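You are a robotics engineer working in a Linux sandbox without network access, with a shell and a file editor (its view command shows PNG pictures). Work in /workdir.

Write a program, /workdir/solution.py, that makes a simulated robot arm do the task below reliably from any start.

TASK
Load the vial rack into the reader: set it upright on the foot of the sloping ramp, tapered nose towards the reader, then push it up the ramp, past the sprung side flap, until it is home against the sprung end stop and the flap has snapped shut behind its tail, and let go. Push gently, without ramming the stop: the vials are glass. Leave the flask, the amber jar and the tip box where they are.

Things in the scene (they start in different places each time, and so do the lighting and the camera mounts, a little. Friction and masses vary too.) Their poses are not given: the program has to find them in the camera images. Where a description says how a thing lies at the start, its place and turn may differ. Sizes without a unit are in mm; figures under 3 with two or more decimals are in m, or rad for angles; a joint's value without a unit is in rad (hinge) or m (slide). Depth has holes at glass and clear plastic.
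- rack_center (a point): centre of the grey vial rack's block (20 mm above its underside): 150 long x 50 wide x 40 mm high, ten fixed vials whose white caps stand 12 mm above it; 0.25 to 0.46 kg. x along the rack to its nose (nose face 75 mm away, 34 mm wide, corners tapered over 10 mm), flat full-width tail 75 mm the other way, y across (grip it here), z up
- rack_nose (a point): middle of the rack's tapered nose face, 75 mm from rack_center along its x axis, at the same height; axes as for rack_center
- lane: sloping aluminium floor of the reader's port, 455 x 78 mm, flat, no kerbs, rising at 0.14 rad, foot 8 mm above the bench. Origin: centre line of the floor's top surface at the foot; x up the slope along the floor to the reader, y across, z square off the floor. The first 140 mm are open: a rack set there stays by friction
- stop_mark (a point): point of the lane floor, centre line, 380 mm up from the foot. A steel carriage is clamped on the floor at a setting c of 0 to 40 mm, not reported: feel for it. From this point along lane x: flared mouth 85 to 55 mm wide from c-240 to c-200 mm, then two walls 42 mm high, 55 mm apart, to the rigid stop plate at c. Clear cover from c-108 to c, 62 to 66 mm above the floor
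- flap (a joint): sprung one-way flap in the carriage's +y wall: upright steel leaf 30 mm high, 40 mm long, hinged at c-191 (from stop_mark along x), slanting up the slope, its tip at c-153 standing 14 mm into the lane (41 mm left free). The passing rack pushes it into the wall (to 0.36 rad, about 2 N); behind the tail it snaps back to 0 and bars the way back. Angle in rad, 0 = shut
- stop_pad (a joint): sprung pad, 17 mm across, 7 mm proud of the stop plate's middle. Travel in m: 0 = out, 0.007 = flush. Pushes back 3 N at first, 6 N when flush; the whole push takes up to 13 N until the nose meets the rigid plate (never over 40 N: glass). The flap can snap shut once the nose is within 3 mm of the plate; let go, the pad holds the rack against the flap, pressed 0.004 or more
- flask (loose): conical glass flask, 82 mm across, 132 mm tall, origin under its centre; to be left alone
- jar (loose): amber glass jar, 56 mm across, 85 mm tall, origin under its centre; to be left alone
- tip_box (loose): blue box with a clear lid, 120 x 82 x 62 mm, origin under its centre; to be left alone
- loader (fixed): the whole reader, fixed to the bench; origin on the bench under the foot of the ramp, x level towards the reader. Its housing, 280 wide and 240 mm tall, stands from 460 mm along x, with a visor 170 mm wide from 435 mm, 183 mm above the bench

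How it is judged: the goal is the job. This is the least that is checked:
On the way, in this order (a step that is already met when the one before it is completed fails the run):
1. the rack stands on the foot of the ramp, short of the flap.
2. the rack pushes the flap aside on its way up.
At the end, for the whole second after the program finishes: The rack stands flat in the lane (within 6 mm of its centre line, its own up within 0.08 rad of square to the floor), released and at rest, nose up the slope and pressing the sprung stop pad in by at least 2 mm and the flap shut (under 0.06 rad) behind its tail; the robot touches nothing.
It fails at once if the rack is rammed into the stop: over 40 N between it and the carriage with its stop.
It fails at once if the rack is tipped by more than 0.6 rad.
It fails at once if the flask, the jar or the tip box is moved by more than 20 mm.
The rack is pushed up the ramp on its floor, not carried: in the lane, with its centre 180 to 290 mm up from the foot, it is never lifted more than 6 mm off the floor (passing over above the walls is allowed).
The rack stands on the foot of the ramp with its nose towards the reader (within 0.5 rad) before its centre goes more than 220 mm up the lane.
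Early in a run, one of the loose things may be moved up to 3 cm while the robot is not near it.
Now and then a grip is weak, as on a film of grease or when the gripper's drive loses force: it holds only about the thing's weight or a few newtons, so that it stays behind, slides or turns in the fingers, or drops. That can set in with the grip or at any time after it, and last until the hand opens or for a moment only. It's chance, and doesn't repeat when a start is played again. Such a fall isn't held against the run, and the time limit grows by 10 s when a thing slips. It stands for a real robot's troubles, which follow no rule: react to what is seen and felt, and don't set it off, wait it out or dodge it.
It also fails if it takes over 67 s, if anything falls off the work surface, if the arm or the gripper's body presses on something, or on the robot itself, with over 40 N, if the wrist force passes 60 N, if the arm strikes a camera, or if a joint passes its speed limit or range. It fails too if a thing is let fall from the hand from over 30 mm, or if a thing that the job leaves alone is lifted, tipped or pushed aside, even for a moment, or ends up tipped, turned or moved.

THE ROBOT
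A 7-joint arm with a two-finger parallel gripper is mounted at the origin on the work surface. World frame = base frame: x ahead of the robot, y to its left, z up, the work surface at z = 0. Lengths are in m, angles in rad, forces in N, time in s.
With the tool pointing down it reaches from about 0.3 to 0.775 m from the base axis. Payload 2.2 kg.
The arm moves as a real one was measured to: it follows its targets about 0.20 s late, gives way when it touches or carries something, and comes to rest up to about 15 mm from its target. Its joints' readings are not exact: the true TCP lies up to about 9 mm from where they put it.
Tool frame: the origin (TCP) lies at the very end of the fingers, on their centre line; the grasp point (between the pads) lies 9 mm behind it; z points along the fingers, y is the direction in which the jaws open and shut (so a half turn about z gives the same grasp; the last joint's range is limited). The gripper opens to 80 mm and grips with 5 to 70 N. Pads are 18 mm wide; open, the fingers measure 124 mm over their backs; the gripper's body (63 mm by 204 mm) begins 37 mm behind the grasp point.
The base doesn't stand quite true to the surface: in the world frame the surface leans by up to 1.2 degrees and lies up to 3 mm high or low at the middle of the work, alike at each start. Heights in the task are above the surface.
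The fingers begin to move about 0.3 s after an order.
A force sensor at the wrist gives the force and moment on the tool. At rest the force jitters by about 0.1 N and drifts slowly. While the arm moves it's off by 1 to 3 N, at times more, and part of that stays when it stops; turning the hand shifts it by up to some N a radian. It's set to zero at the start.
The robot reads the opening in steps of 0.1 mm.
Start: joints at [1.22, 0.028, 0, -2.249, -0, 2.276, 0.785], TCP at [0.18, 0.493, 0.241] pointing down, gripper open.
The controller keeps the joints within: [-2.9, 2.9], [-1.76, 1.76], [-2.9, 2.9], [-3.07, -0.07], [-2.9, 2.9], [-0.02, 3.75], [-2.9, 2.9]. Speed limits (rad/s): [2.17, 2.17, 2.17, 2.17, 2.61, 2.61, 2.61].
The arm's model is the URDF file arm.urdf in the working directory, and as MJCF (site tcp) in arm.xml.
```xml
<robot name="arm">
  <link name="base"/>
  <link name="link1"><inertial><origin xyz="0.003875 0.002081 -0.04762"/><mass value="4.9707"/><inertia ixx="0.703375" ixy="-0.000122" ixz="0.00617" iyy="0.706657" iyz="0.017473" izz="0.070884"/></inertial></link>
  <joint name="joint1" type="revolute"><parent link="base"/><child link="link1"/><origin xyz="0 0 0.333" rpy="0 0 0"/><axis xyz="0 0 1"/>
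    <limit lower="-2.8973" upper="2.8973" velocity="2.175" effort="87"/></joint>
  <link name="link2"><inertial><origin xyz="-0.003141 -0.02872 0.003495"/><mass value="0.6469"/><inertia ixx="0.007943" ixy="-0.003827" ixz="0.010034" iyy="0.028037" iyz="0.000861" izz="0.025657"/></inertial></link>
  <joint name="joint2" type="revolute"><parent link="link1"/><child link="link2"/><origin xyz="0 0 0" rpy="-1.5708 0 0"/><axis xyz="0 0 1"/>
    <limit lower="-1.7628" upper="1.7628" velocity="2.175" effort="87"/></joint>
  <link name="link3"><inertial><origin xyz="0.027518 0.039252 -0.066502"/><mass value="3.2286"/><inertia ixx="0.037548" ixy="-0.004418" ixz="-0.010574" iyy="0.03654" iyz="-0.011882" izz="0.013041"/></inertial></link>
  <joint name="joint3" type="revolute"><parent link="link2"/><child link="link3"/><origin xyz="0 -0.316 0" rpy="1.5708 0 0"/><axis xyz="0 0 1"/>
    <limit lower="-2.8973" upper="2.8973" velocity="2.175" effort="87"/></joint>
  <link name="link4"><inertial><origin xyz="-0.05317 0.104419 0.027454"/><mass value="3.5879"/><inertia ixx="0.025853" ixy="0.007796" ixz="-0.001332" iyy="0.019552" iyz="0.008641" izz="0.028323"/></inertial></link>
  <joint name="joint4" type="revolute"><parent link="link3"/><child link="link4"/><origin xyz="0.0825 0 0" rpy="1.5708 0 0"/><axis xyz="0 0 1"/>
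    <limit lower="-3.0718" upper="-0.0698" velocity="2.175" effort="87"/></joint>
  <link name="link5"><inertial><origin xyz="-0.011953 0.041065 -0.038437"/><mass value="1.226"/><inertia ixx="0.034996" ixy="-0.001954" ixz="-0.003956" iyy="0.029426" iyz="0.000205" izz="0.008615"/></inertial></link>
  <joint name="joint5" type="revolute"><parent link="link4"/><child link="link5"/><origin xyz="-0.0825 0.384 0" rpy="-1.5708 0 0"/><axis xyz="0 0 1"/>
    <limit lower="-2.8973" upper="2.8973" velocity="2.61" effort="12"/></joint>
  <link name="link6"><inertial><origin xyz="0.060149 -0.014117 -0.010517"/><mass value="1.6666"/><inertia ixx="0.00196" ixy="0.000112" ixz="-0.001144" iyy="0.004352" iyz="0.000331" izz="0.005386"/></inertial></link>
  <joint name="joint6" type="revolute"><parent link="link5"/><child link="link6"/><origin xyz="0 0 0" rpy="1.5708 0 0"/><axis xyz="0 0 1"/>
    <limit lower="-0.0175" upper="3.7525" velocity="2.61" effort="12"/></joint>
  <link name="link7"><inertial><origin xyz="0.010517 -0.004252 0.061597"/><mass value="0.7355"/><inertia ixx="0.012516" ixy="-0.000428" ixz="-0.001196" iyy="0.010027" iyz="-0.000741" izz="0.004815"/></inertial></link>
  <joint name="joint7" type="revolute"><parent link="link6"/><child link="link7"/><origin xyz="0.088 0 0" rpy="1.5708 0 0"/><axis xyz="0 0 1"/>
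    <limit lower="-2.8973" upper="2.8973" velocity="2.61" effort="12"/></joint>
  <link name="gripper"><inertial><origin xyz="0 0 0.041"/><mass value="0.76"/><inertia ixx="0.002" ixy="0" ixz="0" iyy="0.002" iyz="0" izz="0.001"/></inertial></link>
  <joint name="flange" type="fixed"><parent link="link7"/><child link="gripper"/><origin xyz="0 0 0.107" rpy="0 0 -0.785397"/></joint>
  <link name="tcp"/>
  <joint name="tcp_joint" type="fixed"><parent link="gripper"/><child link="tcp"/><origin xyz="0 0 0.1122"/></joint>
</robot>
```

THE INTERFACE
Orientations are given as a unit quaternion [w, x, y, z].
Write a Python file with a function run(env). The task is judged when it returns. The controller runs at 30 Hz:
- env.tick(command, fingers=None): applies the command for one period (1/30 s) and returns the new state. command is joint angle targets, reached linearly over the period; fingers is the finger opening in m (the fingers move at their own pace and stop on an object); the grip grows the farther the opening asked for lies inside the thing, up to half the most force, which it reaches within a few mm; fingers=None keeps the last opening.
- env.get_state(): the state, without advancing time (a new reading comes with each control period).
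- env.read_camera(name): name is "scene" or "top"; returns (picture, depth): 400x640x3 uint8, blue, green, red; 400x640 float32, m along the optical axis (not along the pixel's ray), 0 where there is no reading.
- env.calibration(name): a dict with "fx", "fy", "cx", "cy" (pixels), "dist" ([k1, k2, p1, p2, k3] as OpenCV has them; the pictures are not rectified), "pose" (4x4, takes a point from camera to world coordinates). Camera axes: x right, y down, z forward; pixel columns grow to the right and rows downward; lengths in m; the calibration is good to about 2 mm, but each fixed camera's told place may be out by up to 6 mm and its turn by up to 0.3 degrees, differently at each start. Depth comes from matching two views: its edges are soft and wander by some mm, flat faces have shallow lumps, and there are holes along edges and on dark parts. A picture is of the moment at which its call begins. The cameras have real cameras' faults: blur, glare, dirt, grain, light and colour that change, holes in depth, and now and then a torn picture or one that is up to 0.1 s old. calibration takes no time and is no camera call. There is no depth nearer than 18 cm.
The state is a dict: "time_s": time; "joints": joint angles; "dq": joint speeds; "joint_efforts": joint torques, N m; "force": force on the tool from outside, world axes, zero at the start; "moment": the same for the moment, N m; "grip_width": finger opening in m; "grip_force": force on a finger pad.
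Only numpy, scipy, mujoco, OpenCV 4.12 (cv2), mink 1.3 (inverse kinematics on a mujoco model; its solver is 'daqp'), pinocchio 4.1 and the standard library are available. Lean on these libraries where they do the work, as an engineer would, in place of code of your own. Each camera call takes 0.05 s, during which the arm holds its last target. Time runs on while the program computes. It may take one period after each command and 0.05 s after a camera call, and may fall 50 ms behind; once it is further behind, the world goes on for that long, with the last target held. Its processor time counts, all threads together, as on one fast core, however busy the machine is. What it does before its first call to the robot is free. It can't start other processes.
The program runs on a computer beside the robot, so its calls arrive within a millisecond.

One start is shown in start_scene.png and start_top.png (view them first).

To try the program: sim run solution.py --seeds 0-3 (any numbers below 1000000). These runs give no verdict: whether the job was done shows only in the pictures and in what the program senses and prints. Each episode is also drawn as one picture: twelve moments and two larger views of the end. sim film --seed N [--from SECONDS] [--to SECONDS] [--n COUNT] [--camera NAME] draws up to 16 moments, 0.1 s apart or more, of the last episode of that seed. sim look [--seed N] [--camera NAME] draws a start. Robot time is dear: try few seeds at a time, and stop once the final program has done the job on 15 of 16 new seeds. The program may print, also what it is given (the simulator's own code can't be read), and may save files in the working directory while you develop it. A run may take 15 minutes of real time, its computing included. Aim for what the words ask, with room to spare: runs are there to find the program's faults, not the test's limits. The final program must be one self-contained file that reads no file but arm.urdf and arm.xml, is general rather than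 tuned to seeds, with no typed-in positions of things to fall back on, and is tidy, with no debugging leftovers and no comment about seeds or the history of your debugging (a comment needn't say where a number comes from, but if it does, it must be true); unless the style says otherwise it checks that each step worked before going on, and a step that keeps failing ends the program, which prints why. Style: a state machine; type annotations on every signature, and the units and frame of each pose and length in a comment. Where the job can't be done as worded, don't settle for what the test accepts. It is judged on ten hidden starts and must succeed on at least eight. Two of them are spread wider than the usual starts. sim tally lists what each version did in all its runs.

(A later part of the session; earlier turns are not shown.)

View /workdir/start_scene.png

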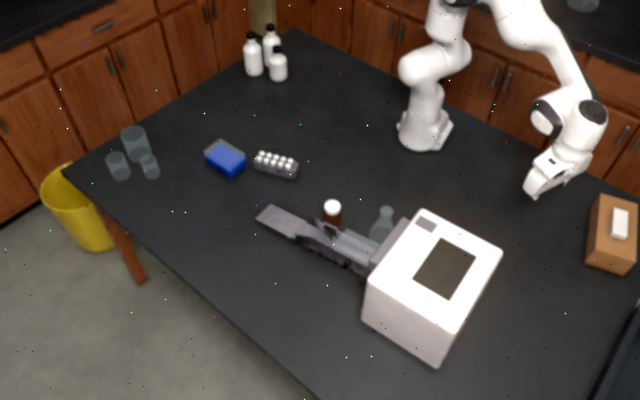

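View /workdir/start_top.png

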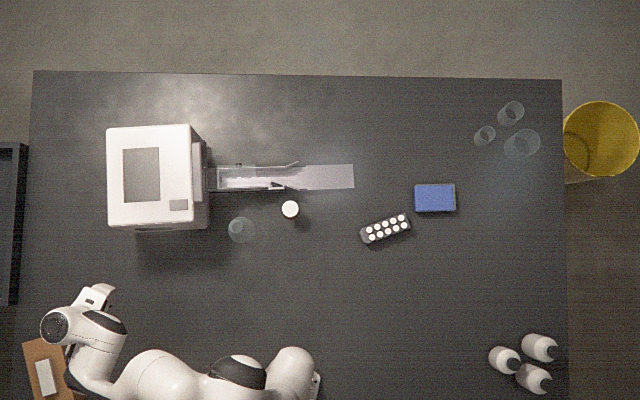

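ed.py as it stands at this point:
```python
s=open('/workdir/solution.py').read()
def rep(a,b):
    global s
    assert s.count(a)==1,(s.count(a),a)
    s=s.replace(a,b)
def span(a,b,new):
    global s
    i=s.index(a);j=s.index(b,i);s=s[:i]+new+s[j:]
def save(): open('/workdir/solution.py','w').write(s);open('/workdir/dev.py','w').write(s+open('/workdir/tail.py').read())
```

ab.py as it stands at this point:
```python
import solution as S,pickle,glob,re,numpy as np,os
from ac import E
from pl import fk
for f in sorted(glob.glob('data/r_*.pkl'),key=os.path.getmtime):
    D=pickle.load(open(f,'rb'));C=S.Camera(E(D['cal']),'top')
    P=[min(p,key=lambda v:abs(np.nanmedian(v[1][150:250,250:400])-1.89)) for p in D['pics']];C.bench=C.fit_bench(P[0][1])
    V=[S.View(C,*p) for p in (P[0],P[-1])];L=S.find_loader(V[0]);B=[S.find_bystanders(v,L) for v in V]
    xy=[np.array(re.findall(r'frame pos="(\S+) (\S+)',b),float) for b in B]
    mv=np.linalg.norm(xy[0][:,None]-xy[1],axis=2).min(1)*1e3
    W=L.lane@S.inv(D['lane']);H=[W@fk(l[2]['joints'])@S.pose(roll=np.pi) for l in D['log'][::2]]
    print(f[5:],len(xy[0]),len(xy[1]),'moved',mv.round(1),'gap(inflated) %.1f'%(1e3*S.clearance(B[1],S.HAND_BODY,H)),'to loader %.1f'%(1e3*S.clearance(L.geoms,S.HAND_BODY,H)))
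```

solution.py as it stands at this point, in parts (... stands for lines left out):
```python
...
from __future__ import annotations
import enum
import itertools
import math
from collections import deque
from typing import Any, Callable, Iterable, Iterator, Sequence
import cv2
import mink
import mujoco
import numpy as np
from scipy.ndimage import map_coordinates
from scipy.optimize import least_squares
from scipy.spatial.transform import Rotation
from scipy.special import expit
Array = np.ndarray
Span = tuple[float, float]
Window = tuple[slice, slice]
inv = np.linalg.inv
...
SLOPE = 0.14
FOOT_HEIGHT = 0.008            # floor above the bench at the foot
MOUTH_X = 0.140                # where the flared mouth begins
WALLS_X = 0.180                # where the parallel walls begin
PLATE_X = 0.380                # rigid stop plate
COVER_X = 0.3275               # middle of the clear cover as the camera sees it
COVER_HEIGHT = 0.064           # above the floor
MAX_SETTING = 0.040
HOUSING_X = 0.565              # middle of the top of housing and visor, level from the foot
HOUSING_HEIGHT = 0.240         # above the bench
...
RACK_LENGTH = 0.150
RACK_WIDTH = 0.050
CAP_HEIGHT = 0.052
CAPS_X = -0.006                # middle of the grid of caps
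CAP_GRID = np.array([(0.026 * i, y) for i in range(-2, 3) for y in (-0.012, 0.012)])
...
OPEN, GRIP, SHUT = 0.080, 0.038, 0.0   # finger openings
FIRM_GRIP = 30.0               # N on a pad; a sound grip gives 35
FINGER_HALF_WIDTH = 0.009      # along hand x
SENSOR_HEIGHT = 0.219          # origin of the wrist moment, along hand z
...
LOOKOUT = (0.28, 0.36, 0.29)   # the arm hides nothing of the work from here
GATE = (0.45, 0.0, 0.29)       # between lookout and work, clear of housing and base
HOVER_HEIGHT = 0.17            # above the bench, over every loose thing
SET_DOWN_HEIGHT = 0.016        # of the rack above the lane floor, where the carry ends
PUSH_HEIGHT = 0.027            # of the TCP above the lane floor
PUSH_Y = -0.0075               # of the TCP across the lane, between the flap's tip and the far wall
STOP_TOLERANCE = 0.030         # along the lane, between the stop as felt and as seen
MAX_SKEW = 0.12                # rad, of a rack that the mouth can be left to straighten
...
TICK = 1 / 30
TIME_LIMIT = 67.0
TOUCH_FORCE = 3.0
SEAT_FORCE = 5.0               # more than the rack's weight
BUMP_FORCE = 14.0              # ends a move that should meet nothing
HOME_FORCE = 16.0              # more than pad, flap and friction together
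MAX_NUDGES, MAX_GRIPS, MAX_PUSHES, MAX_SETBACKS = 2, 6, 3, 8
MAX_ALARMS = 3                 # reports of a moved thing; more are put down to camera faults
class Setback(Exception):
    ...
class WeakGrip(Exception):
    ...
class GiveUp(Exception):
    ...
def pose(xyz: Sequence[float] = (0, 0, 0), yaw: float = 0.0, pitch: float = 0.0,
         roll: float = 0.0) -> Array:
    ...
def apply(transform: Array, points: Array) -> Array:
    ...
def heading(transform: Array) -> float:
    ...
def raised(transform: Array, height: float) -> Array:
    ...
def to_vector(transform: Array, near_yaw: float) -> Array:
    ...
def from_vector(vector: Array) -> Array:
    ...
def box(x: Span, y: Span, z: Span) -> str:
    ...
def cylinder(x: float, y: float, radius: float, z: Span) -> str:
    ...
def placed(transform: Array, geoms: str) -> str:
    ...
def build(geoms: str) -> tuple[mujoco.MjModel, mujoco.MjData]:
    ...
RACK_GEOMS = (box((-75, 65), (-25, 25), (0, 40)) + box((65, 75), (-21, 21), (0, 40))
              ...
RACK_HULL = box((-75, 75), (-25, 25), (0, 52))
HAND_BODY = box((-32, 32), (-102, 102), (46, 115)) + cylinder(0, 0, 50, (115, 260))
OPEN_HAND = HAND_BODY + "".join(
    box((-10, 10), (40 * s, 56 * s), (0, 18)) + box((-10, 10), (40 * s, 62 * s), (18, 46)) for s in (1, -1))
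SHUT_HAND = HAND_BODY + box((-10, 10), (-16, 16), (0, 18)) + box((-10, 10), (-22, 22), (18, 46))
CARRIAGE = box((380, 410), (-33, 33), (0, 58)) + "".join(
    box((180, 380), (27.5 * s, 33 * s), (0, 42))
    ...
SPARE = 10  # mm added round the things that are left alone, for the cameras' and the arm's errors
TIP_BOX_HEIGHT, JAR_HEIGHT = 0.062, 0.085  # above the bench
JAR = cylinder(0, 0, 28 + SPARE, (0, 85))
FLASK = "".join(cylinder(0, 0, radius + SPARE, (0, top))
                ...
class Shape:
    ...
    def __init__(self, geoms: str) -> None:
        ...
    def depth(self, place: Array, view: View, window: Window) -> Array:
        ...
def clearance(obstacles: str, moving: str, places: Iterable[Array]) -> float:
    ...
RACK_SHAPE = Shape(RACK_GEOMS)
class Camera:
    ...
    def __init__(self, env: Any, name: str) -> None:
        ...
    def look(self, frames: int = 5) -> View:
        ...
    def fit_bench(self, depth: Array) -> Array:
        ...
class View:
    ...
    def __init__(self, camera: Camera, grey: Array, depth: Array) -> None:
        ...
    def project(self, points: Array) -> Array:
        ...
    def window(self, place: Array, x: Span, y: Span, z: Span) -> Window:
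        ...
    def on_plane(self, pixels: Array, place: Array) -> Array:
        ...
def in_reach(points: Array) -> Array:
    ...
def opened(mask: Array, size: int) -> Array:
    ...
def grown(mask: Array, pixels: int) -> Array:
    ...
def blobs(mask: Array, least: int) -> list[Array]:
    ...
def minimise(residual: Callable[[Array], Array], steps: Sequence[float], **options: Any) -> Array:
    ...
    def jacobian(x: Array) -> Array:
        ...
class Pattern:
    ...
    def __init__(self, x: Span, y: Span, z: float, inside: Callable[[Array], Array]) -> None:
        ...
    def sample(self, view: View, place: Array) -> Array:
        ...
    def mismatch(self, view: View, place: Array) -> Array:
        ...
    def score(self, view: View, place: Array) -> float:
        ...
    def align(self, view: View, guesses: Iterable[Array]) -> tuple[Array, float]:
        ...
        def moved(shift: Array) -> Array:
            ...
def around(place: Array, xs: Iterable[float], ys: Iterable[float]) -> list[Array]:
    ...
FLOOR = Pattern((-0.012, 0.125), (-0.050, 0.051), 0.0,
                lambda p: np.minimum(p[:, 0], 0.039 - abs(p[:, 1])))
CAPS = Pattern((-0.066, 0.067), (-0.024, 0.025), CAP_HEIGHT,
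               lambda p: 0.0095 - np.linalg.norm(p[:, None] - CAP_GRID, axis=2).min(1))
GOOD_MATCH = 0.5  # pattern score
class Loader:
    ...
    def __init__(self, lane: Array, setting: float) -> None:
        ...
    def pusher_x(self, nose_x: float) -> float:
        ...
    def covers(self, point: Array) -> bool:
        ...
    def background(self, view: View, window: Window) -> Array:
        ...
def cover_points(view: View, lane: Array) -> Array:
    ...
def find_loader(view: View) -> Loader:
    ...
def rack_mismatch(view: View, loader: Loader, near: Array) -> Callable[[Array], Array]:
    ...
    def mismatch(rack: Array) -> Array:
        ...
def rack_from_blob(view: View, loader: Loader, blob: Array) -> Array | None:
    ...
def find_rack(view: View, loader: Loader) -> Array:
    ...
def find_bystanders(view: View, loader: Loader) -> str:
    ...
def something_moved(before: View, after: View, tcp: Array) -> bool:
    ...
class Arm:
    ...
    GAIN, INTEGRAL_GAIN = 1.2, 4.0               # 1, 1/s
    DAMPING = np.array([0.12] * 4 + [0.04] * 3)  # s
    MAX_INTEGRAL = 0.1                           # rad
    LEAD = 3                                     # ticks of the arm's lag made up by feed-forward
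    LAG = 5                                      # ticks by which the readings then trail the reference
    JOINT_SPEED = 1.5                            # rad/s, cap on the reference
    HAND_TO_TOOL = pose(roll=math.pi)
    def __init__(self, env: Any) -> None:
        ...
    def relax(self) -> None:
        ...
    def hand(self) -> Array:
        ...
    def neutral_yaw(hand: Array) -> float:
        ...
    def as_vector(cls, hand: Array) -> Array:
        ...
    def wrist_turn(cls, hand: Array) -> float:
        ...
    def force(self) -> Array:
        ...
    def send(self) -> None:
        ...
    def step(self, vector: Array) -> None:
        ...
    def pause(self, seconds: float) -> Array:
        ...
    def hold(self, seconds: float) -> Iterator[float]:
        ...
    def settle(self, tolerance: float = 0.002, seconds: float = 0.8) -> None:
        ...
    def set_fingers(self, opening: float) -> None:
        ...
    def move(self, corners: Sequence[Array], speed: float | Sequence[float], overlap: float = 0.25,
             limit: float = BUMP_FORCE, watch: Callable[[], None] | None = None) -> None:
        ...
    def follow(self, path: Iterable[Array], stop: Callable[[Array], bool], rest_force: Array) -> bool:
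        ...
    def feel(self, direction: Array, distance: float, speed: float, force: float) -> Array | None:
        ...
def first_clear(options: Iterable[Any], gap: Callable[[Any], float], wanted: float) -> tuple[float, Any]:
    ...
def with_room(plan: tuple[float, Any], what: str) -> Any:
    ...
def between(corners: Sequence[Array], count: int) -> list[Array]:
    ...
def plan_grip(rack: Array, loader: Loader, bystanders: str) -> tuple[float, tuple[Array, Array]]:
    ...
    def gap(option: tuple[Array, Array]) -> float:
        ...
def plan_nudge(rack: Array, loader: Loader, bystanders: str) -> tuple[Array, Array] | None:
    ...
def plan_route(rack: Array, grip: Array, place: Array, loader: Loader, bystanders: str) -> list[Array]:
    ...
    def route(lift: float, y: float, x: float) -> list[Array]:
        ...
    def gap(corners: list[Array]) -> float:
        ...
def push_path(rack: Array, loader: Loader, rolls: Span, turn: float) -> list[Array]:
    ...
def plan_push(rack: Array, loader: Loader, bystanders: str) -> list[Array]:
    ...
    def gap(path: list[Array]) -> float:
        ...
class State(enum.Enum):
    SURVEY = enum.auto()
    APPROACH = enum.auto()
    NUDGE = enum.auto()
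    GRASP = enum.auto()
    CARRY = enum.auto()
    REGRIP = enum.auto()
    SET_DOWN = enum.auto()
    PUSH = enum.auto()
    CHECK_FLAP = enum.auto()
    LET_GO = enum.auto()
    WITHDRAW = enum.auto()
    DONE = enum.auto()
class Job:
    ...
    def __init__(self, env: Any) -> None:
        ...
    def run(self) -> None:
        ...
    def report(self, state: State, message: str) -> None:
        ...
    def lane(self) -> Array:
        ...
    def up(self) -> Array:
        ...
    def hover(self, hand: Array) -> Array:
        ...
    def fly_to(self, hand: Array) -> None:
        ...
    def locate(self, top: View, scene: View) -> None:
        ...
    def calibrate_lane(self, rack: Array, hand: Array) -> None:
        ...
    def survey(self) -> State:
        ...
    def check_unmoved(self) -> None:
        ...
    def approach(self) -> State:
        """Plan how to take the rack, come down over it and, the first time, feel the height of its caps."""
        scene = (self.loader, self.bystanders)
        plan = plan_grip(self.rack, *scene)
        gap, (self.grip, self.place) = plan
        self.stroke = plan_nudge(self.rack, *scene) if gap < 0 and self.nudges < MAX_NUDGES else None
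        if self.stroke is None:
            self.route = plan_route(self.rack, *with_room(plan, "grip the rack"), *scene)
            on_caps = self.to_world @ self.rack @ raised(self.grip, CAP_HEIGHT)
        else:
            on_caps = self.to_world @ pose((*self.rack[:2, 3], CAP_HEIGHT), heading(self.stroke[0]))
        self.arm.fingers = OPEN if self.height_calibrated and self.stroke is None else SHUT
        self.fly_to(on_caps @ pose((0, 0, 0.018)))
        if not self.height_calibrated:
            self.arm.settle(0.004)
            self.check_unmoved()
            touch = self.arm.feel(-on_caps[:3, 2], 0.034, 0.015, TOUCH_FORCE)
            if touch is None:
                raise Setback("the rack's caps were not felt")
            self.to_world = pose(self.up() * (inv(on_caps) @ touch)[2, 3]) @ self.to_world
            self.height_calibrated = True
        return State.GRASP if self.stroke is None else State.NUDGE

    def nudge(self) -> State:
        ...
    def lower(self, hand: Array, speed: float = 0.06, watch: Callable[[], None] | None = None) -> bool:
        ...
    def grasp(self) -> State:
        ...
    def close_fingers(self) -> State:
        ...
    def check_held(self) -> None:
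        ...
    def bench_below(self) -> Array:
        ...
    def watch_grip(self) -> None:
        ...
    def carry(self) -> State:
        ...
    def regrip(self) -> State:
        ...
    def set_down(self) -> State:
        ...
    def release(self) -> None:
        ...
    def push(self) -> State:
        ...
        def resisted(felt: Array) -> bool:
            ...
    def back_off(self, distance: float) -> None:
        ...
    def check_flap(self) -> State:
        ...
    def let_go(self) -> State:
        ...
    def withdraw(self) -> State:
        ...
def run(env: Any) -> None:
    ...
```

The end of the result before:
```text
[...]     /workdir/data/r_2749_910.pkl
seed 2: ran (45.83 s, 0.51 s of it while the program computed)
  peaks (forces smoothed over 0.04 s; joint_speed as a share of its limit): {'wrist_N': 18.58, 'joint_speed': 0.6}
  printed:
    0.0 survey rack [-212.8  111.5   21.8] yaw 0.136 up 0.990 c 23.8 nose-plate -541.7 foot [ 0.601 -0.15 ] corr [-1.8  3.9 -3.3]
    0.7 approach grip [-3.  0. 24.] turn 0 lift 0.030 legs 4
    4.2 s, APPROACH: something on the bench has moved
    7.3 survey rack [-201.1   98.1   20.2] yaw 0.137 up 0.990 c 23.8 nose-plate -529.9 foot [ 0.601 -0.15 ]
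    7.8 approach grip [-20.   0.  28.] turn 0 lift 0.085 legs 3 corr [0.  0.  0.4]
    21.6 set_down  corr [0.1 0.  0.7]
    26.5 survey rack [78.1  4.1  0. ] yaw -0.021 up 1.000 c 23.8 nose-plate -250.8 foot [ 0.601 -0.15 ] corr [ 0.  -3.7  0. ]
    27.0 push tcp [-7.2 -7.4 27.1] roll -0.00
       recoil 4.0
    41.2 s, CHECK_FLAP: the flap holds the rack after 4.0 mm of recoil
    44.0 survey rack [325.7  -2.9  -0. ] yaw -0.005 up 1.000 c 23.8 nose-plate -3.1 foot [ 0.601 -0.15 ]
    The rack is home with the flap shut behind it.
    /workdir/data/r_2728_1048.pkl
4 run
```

```bash
cd /workdir; python - <<'E'
from ed import rep,span,save
rep("scene = (self.loader, self.bystanders)","obstacles = (self.loader, self.bystanders)")
import ed; ed.s=ed.s.replace("*scene)","*obstacles)")
save()
E
awk 'length>120' solution.py; python ab.py | tail -4; sim run solution.py --seeds 200-207
```

```text
r_2749_910.pkl 3 3 moved [0. 0. 0.] gap(inflated) 16.2 to loader 28.1
r_2829_789.pkl 3 3 moved [1.4 0.  0. ] gap(inflated) 5.6 to loader 25.1
r_2728_1048.pkl 3 3 moved [1.1 0.  0. ] gap(inflated) 11.0 to loader 27.5
r_2915_955.pkl 3 3 moved [1.6 0.  0. ] gap(inflated) 5.0 to loader 28.0
seed 200: ran (55.54 s, 0.39 s of it while the program computed)
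  peaks (forces smoothed over 0.04 s; joint_speed as a share of its limit): {'wrist_N': 22.05, 'joint_speed': 0.6}
  printed:
    4.2 s, APPROACH: something on the bench has moved
    16.9 s, CARRY: the rack slipped out of the grip
    51.1 s, CHECK_FLAP: the flap holds the rack after 3.9 mm of recoil
    The rack is home with the flap shut behind it.
seed 201: ran (37.33 s, 0.26 s of it while the program computed)
  peaks (forces smoothed over 0.04 s; joint_speed as a share of its limit): {'wrist_N': 19.97, 'joint_speed': 0.59}
  printed:
    32.8 s, CHECK_FLAP: the flap holds the rack after 4.2 mm of recoil
    The rack is home with the flap shut behind it.
seed 202: ran (37.85 s, 0.28 s of it while the program computed)
  peaks (forces smoothed over 0.04 s; joint_speed as a share of its limit): {'wrist_N': 19.37, 'joint_speed': 0.59}
  printed:
    33.4 s, CHECK_FLAP: the flap holds the rack after 4.0 mm of recoil
    The rack is home with the flap shut behind it.
seed 203: ran (58.65 s, 1.27 s of it while the program computed)
  peaks (forces smoothed over 0.04 s; joint_speed as a share of its limit): {'wrist_N': 19.92, 'joint_speed': 0.59}
  printed:
    4.5 s, APPROACH: something on the bench has moved
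    14.7 s, NUDGE: there is no room for the fingers beside the rack
    54.1 s, CHECK_FLAP: the flap holds the rack after 4.0 mm of recoil
    The rack is home with the flap shut behind it.
seed 204: ran (46.88 s, 0.87 s of it while the program computed)
  peaks (forces smoothed over 0.04 s; joint_speed as a share of its limit): {'wrist_N': 23.53, 'joint_speed': 0.6}
  printed:
    5.0 s, APPROACH: something on the bench has moved
    42.3 s, CHECK_FLAP: the flap holds the rack after 3.9 mm of recoil
    The rack is home with the flap shut behind it.
seed 205: ran (43.74 s, 0.29 s of it while the program computed)
  peaks (forces smoothed over 0.04 s; joint_speed as a share of its limit): {'wrist_N': 19.58, 'joint_speed': 0.6}
  printed:
    4.1 s, APPROACH: something on the bench has moved
    39.2 s, CHECK_FLAP: the flap holds the rack after 4.0 mm of recoil
    The rack is home with the flap shut behind it.
seed 206: ran (44.28 s, 0.57 s of it while the program computed)
  peaks (forces smoothed over 0.04 s; joint_speed as a share of its limit): {'wrist_N': 20.06, 'joint_speed': 0.71}
  printed:
    4.1 s, APPROACH: something on the bench has moved
    39.0 s, CHECK_FLAP: the flap holds the rack after 4.1 mm of recoil
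    The rack is home with the flap shut behind it.
seed 207: ran (46.83 s, 0.61 s of it while the program computed)
  peaks (forces smoothed over 0.04 s; joint_speed as a share of its limit): {'wrist_N': 18.45, 'joint_speed': 0.59}
  printed:
    4.3 s, APPROACH: something on the bench has moved
    42.2 s, CHECK_FLAP: the flap holds the rack after 4.1 mm of recoil
    The rack is home with the flap shut behind it.
seed 200 drawn, picture: /workdir/pics/film_76_200.png
seed 201 drawn, picture: /workdir/pics/film_76_201.png
seed 202 drawn, picture: /workdir/pics/film_76_202.png
seed 203 drawn, picture: /workdir/pics/film_76_203.png
seed 204 drawn, picture: /workdir/pics/film_76_204.png
seed 205 drawn, picture: /workdir/pics/film_76_205.png
seed 206 drawn, picture: /workdir/pics/film_76_206.png
seed 207 drawn, picture: /workdir/pics/film_76_207.png
8 run
```

```bash
cd /workdir; sim run solution.py --seeds 208-215; python - <<'E'
import cv2,glob,numpy as np
I=[]
for s in range(200,216):
    im=cv2.imread(sorted(glob.glob(f'/workdir/pics/film_*_{s}.png'))[-1]);c=cv2.resize(im[790:990,130:480],None,fx=1.45,fy=1.45,interpolation=cv2.INTER_CUBIC);cv2.putText(c,str(s),(5,20),0,.7,(0,255,255),2);I.append(c)
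cv2.imwrite('/workdir/m.png',np.vstack([np.hstack(I[i:i+4]) for i in range(0,16,4)]))
E
```

View /workdir/m.png

View /workdir/pics/film_76_203.png

```text
seed 208: ran (43.89 s, 0.44 s of it while the program computed)
  peaks (forces smoothed over 0.04 s; joint_speed as a share of its limit): {'wrist_N': 19.74, 'joint_speed': 0.59}
  printed:
    3.9 s, APPROACH: something on the bench has moved
    39.0 s, CHECK_FLAP: the flap holds the rack after 4.2 mm of recoil
    The rack is home with the flap shut behind it.
seed 209: ran (37.88 s, 0.28 s of it while the program computed)
  peaks (forces smoothed over 0.04 s; joint_speed as a share of its limit): {'wrist_N': 19.47, 'joint_speed': 0.6}
  printed:
    33.0 s, CHECK_FLAP: the flap holds the rack after 4.2 mm of recoil
    The rack is home with the flap shut behind it.
seed 210: ran (43.01 s, 0.69 s of it while the program computed)
  peaks (forces smoothed over 0.04 s; joint_speed as a share of its limit): {'wrist_N': 19.75, 'joint_speed': 0.58}
  printed:
    4.1 s, APPROACH: something on the bench has moved
    38.3 s, CHECK_FLAP: the flap holds the rack after 4.2 mm of recoil
    The rack is home with the flap shut behind it.
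seed 211: ran (44.72 s, 0.4 s of it while the program computed)
  peaks (forces smoothed over 0.04 s; joint_speed as a share of its limit): {'wrist_N': 18.81, 'joint_speed': 0.59}
  printed:
    3.8 s, APPROACH: something on the bench has moved
    15.2 s, CARRY: the grip is losing force
    39.9 s, CHECK_FLAP: the flap holds the rack after 4.0 mm of recoil
    The rack is home with the flap shut behind it.
seed 212: ran (39.13 s, 0.36 s of it while the program computed)
  peaks (forces smoothed over 0.04 s; joint_speed as a share of its limit): {'wrist_N': 19.6, 'joint_speed': 0.59}
  printed:
    34.5 s, CHECK_FLAP: the flap holds the rack after 4.2 mm of recoil
    The rack is home with the flap shut behind it.
seed 213: ran (42.63 s, 0.25 s of it while the program computed)
  peaks (forces smoothed over 0.04 s; joint_speed as a share of its limit): {'wrist_N': 18.93, 'joint_speed': 0.59}
  printed:
    3.7 s, APPROACH: something on the bench has moved
    38.0 s, CHECK_FLAP: the flap holds the rack after 4.1 mm of recoil
    The rack is home with the flap shut behind it.
seed 214: ran (47.1 s, 0.62 s of it while the program computed)
  peaks (forces smoothed over 0.04 s; joint_speed as a share of its limit): {'wrist_N': 19.22, 'joint_speed': 0.6}
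  printed:
    4.2 s, APPROACH: something on the bench has moved
    42.3 s, CHECK_FLAP: the flap holds the rack after 4.1 mm of recoil
    The rack is home with the flap shut behind it.
seed 215: ran (46.37 s, 0.75 s of it while the program computed)
  peaks (forces smoothed over 0.04 s; joint_speed as a share of its limit): {'wrist_N': 18.9, 'joint_speed': 0.61}
  printed:
    4.5 s, APPROACH: something on the bench has moved
    41.8 s, CHECK_FLAP: the flap holds the rack after 4.1 mm of recoil
    The rack is home with the flap shut behind it.
seed 208 drawn, picture: /workdir/pics/film_84_208.png
seed 209 drawn, picture: /workdir/pics/film_84_209.png
seed 210 drawn, picture: /workdir/pics/film_84_210.png
seed 211 drawn, picture: /workdir/pics/film_84_211.png
seed 212 drawn, picture: /workdir/pics/film_84_212.png
seed 213 drawn, picture: /workdir/pics/film_84_213.png
seed 214 drawn, picture: /workdir/pics/film_84_214.png
seed 215 drawn, picture: /workdir/pics/film_84_215.png
8 run
```

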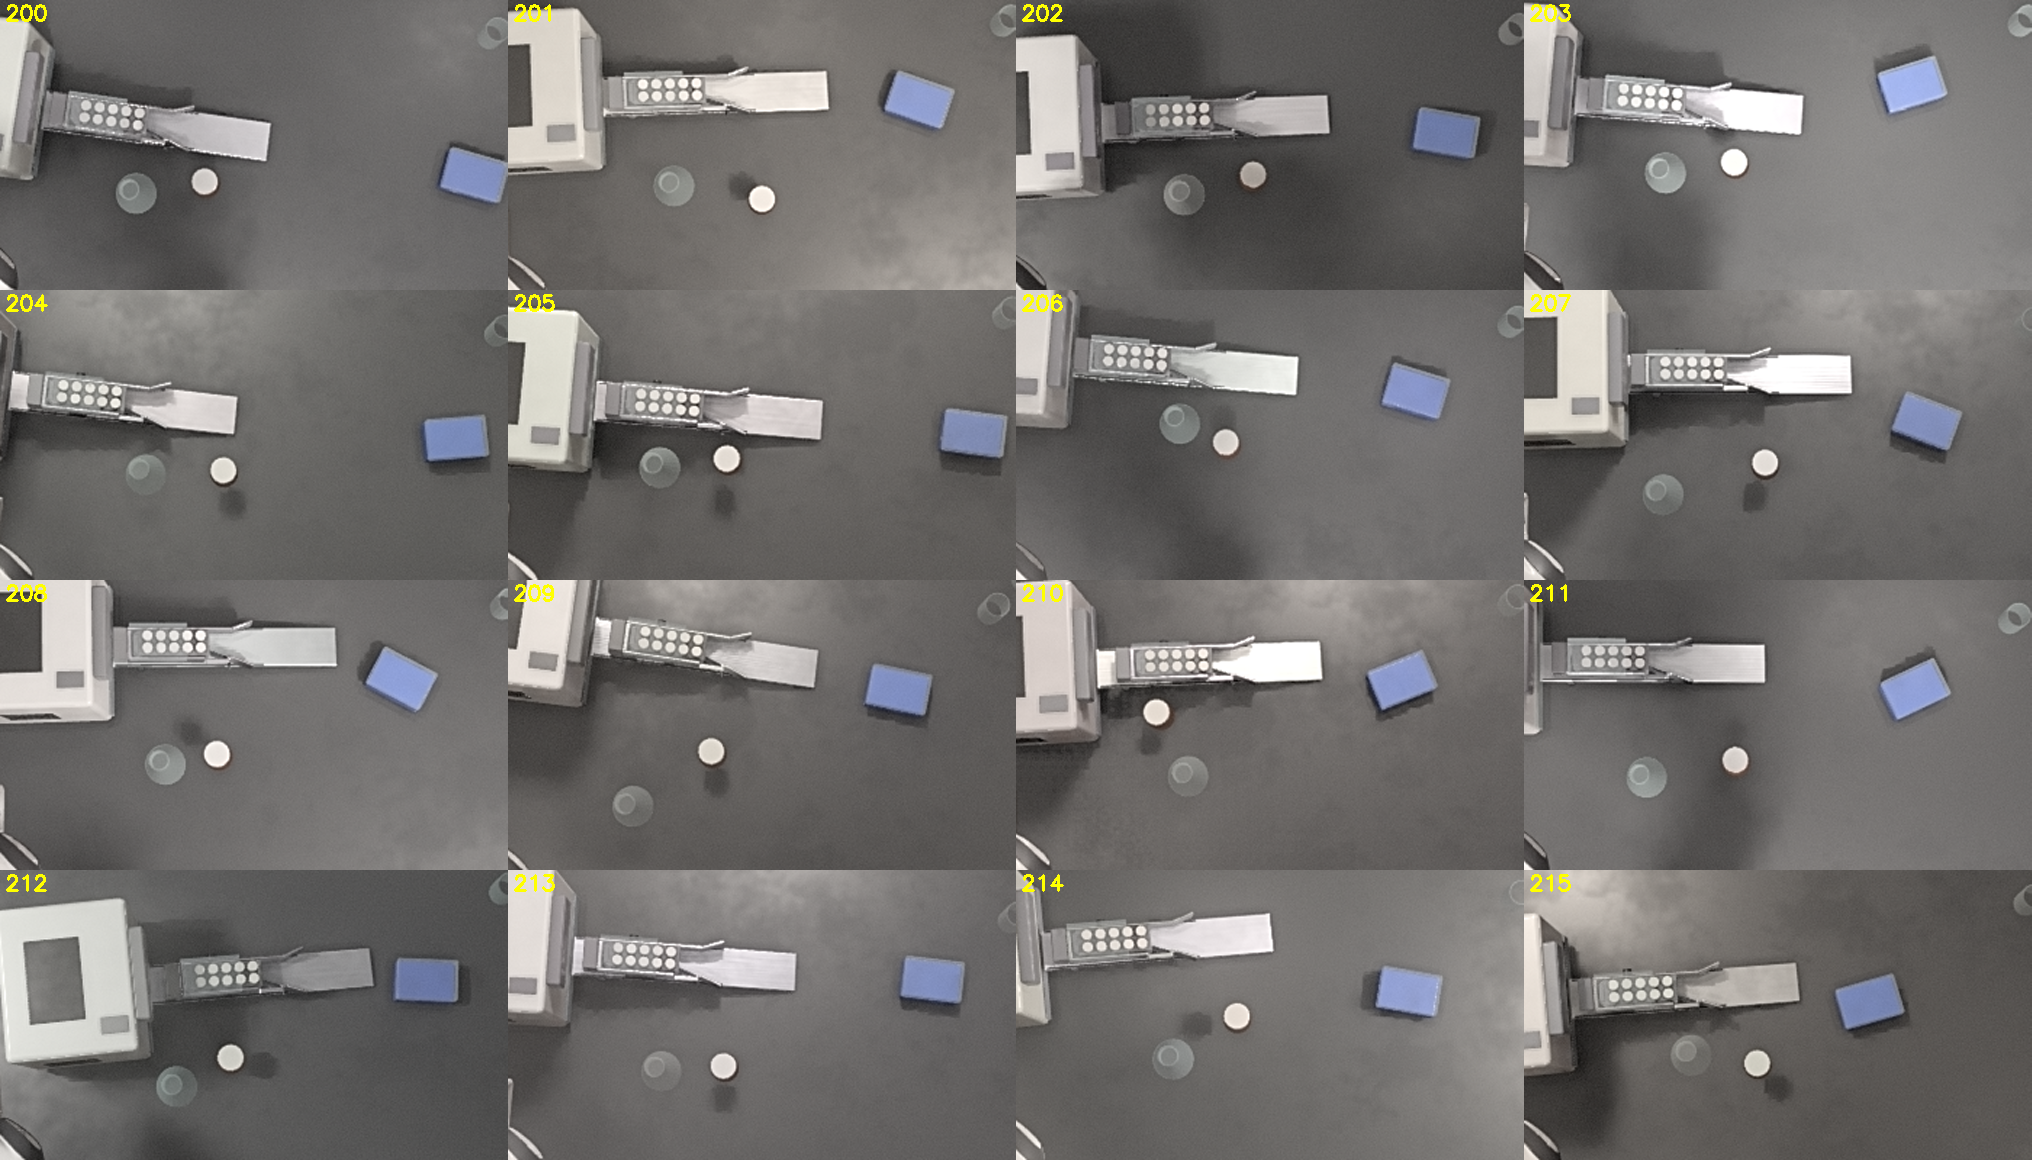

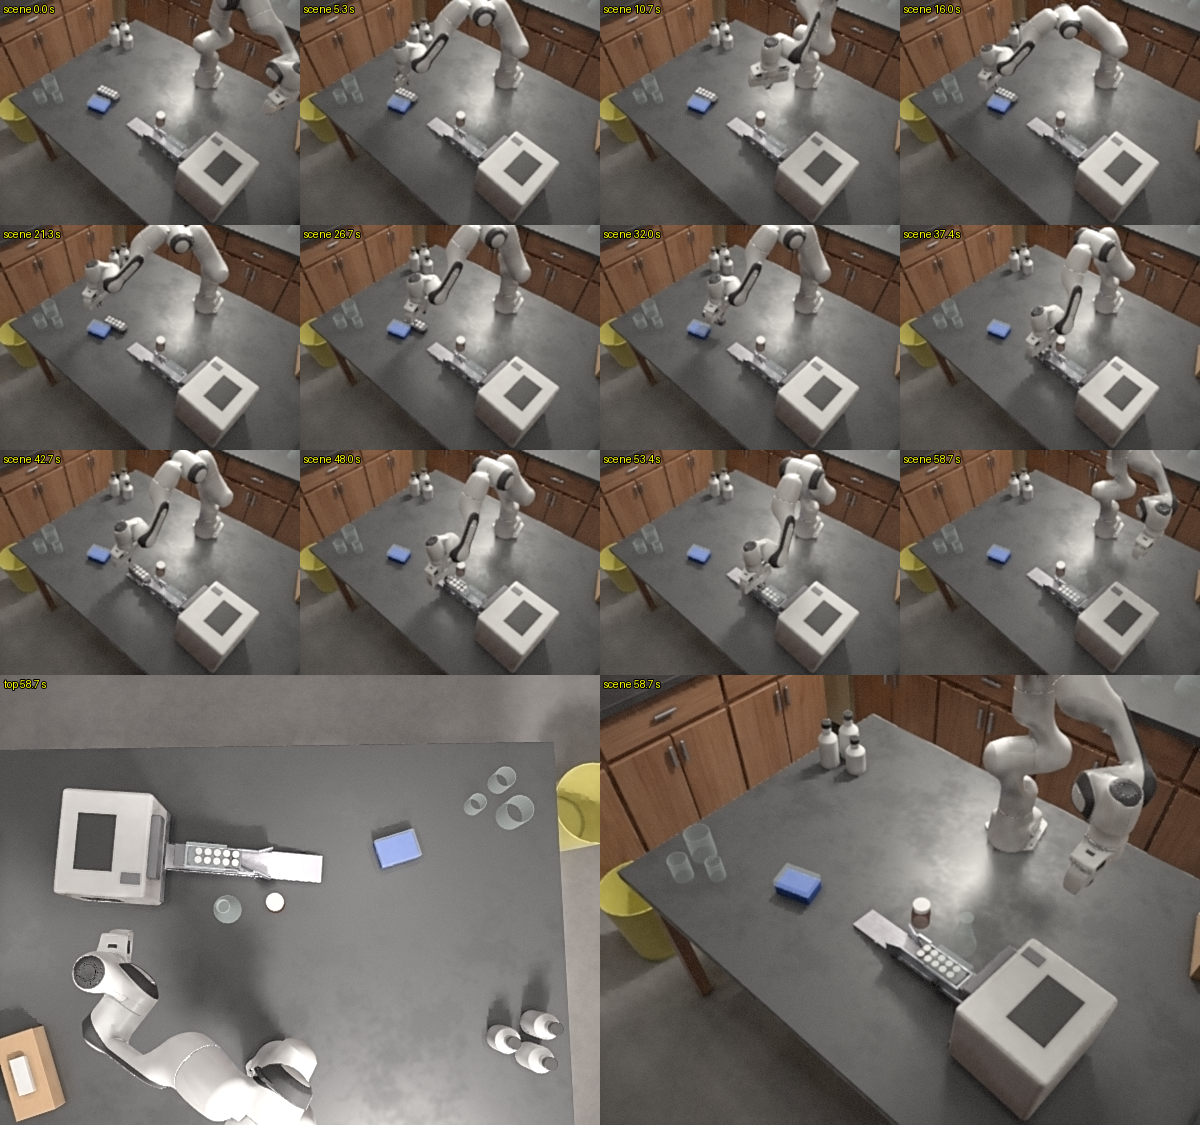

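```bash
cd /workdir; for s in 203 204 205 206 212 215; do sim film --seed $s --from 0 --to 70 --n 2 --camera top; done; sim film --seed 200 --from 15.5 --to 19.5 --n 12 --camera scene; python - <<'E'
import cv2,glob,os,numpy as np
I=[]
for s in (203,204,205,206,212,215):
    im=cv2.imread(max(glob.glob(f'/workdir/pics/part_*_{s}.png'),key=os.path.getmtime));print(im.shape);I.append(im)
cv2.imwrite('/workdir/m.png',np.vstack(I));cv2.imwrite('/workdir/m2.png',cv2.imread(max(glob.glob('/workdir/pics/part_*_200.png'),key=os.path.getmtime)))
E
sim tally solution.py
```

View /workdir/m2.png

```text
picture: /workdir/pics/part_3_203.png
picture: /workdir/pics/part_4_204.png
picture: /workdir/pics/part_5_205.png
picture: /workdir/pics/part_6_206.png
picture: /workdir/pics/part_7_212.png
picture: /workdir/pics/part_8_215.png
picture: /workdir/pics/part_9_200.png
(450, 1200, 3)
(450, 1200, 3)
(450, 1200, 3)
(450, 1200, 3)
(450, 1200, 3)
(450, 1200, 3)
versions 1-5: 24 runs
version 6, dev.py: 3 runs, on seeds 0-2; peak wrist force 20 N, highest fall 0 mm, largest shift of a thing to be left alone 0 mm
version 7, dev.py: 4 runs, on seeds 0,3-5; peak wrist force 25 N, highest fall 0 mm, largest shift of a thing to be left alone 0 mm
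version 8, dev.py: 6 runs, on seeds 3,5-9; peak wrist force 20 N, highest fall 0 mm, largest shift of a thing to be left alone 0 mm
version 9, dev.py: 8 runs, on seeds 10-17; peak wrist force 22 N, highest fall 0 mm, largest shift of a thing to be left alone 0 mm
version 10, dev.py: 1 runs, on seeds 17; peak wrist force 21 N, highest fall 0 mm, largest shift of a thing to be left alone 0 mm
version 11, f1.py: 1 runs, on seeds 15; peak wrist force 22 N, highest fall 0 mm, largest shift of a thing to be left alone 0 mm
version 12, f2.py: 3 runs, on seeds 6,10,18; peak wrist force 20 N, highest fall 47 mm, largest shift of a thing to be left alone 0 mm
version 13, solution.py: 8 runs, on seeds 100-107; peak wrist force 20 N, highest fall 0 mm, largest shift of a thing to be left alone 0 mm
version 14, dev.py: 3 runs, on seeds 103-104,106; peak wrist force 20 N, highest fall 0 mm, largest shift of a thing to be left alone 0 mm
version 15, f3.py: 3 runs, on seeds 100,103-104; peak wrist force 6 N, highest fall 0 mm, largest shift of a thing to be left alone 0 mm
version 16, dev.py: 4 runs, on seeds 2,103-104,106; peak wrist force 20 N, highest fall 0 mm, largest shift of a thing to be left alone 0 mm
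version 17, solution.py as it stands: 16 runs, on seeds 200-215; peak wrist force 24 N, highest fall 0 mm, largest shift of a thing to be left alone 0 mm
```

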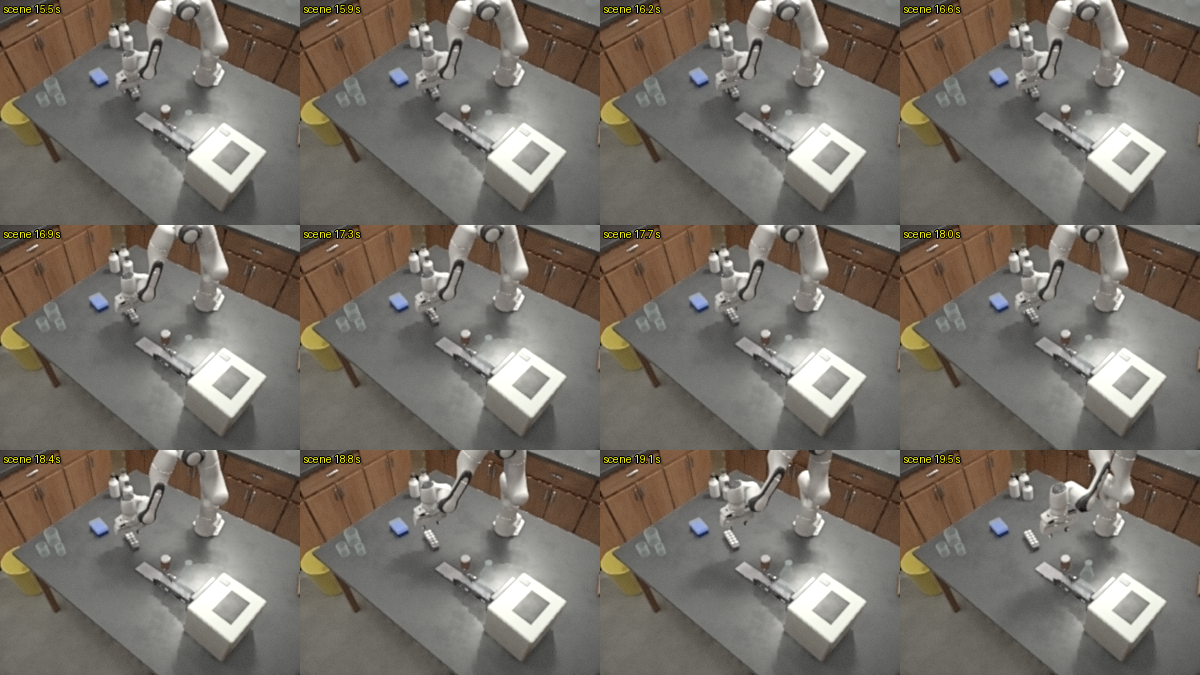

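```bash
cd /workdir; mkdir -p /tmp/scratch; for f in *.py; do [ $f != solution.py ] && mv $f /tmp/scratch/; done; mv data m.png m2.png /tmp/scratch/; rm -rf __pycache__; ls; grep -n -i -E "seed|pickle|open\(|debug" solution.py; python - <<'E'
import ast
t=ast.parse(open('/workdir/solution.py').read())
print([f.name for f in ast.walk(t) if isinstance(f,ast.FunctionDef) and (f.returns is None or any(a.annotation is None and a.arg not in('self','cls') for a in f.args.args))])
E
sim tally solution.py | tail -1
```

```text
arm.urdf
arm.xml
pics
solution.py
start_scene.png
start_top.png
[]
version 17, solution.py as it stands: 16 runs, on seeds 200-215; peak wrist force 24 N, highest fall 0 mm, largest shift of a thing to be left alone 0 mm
```

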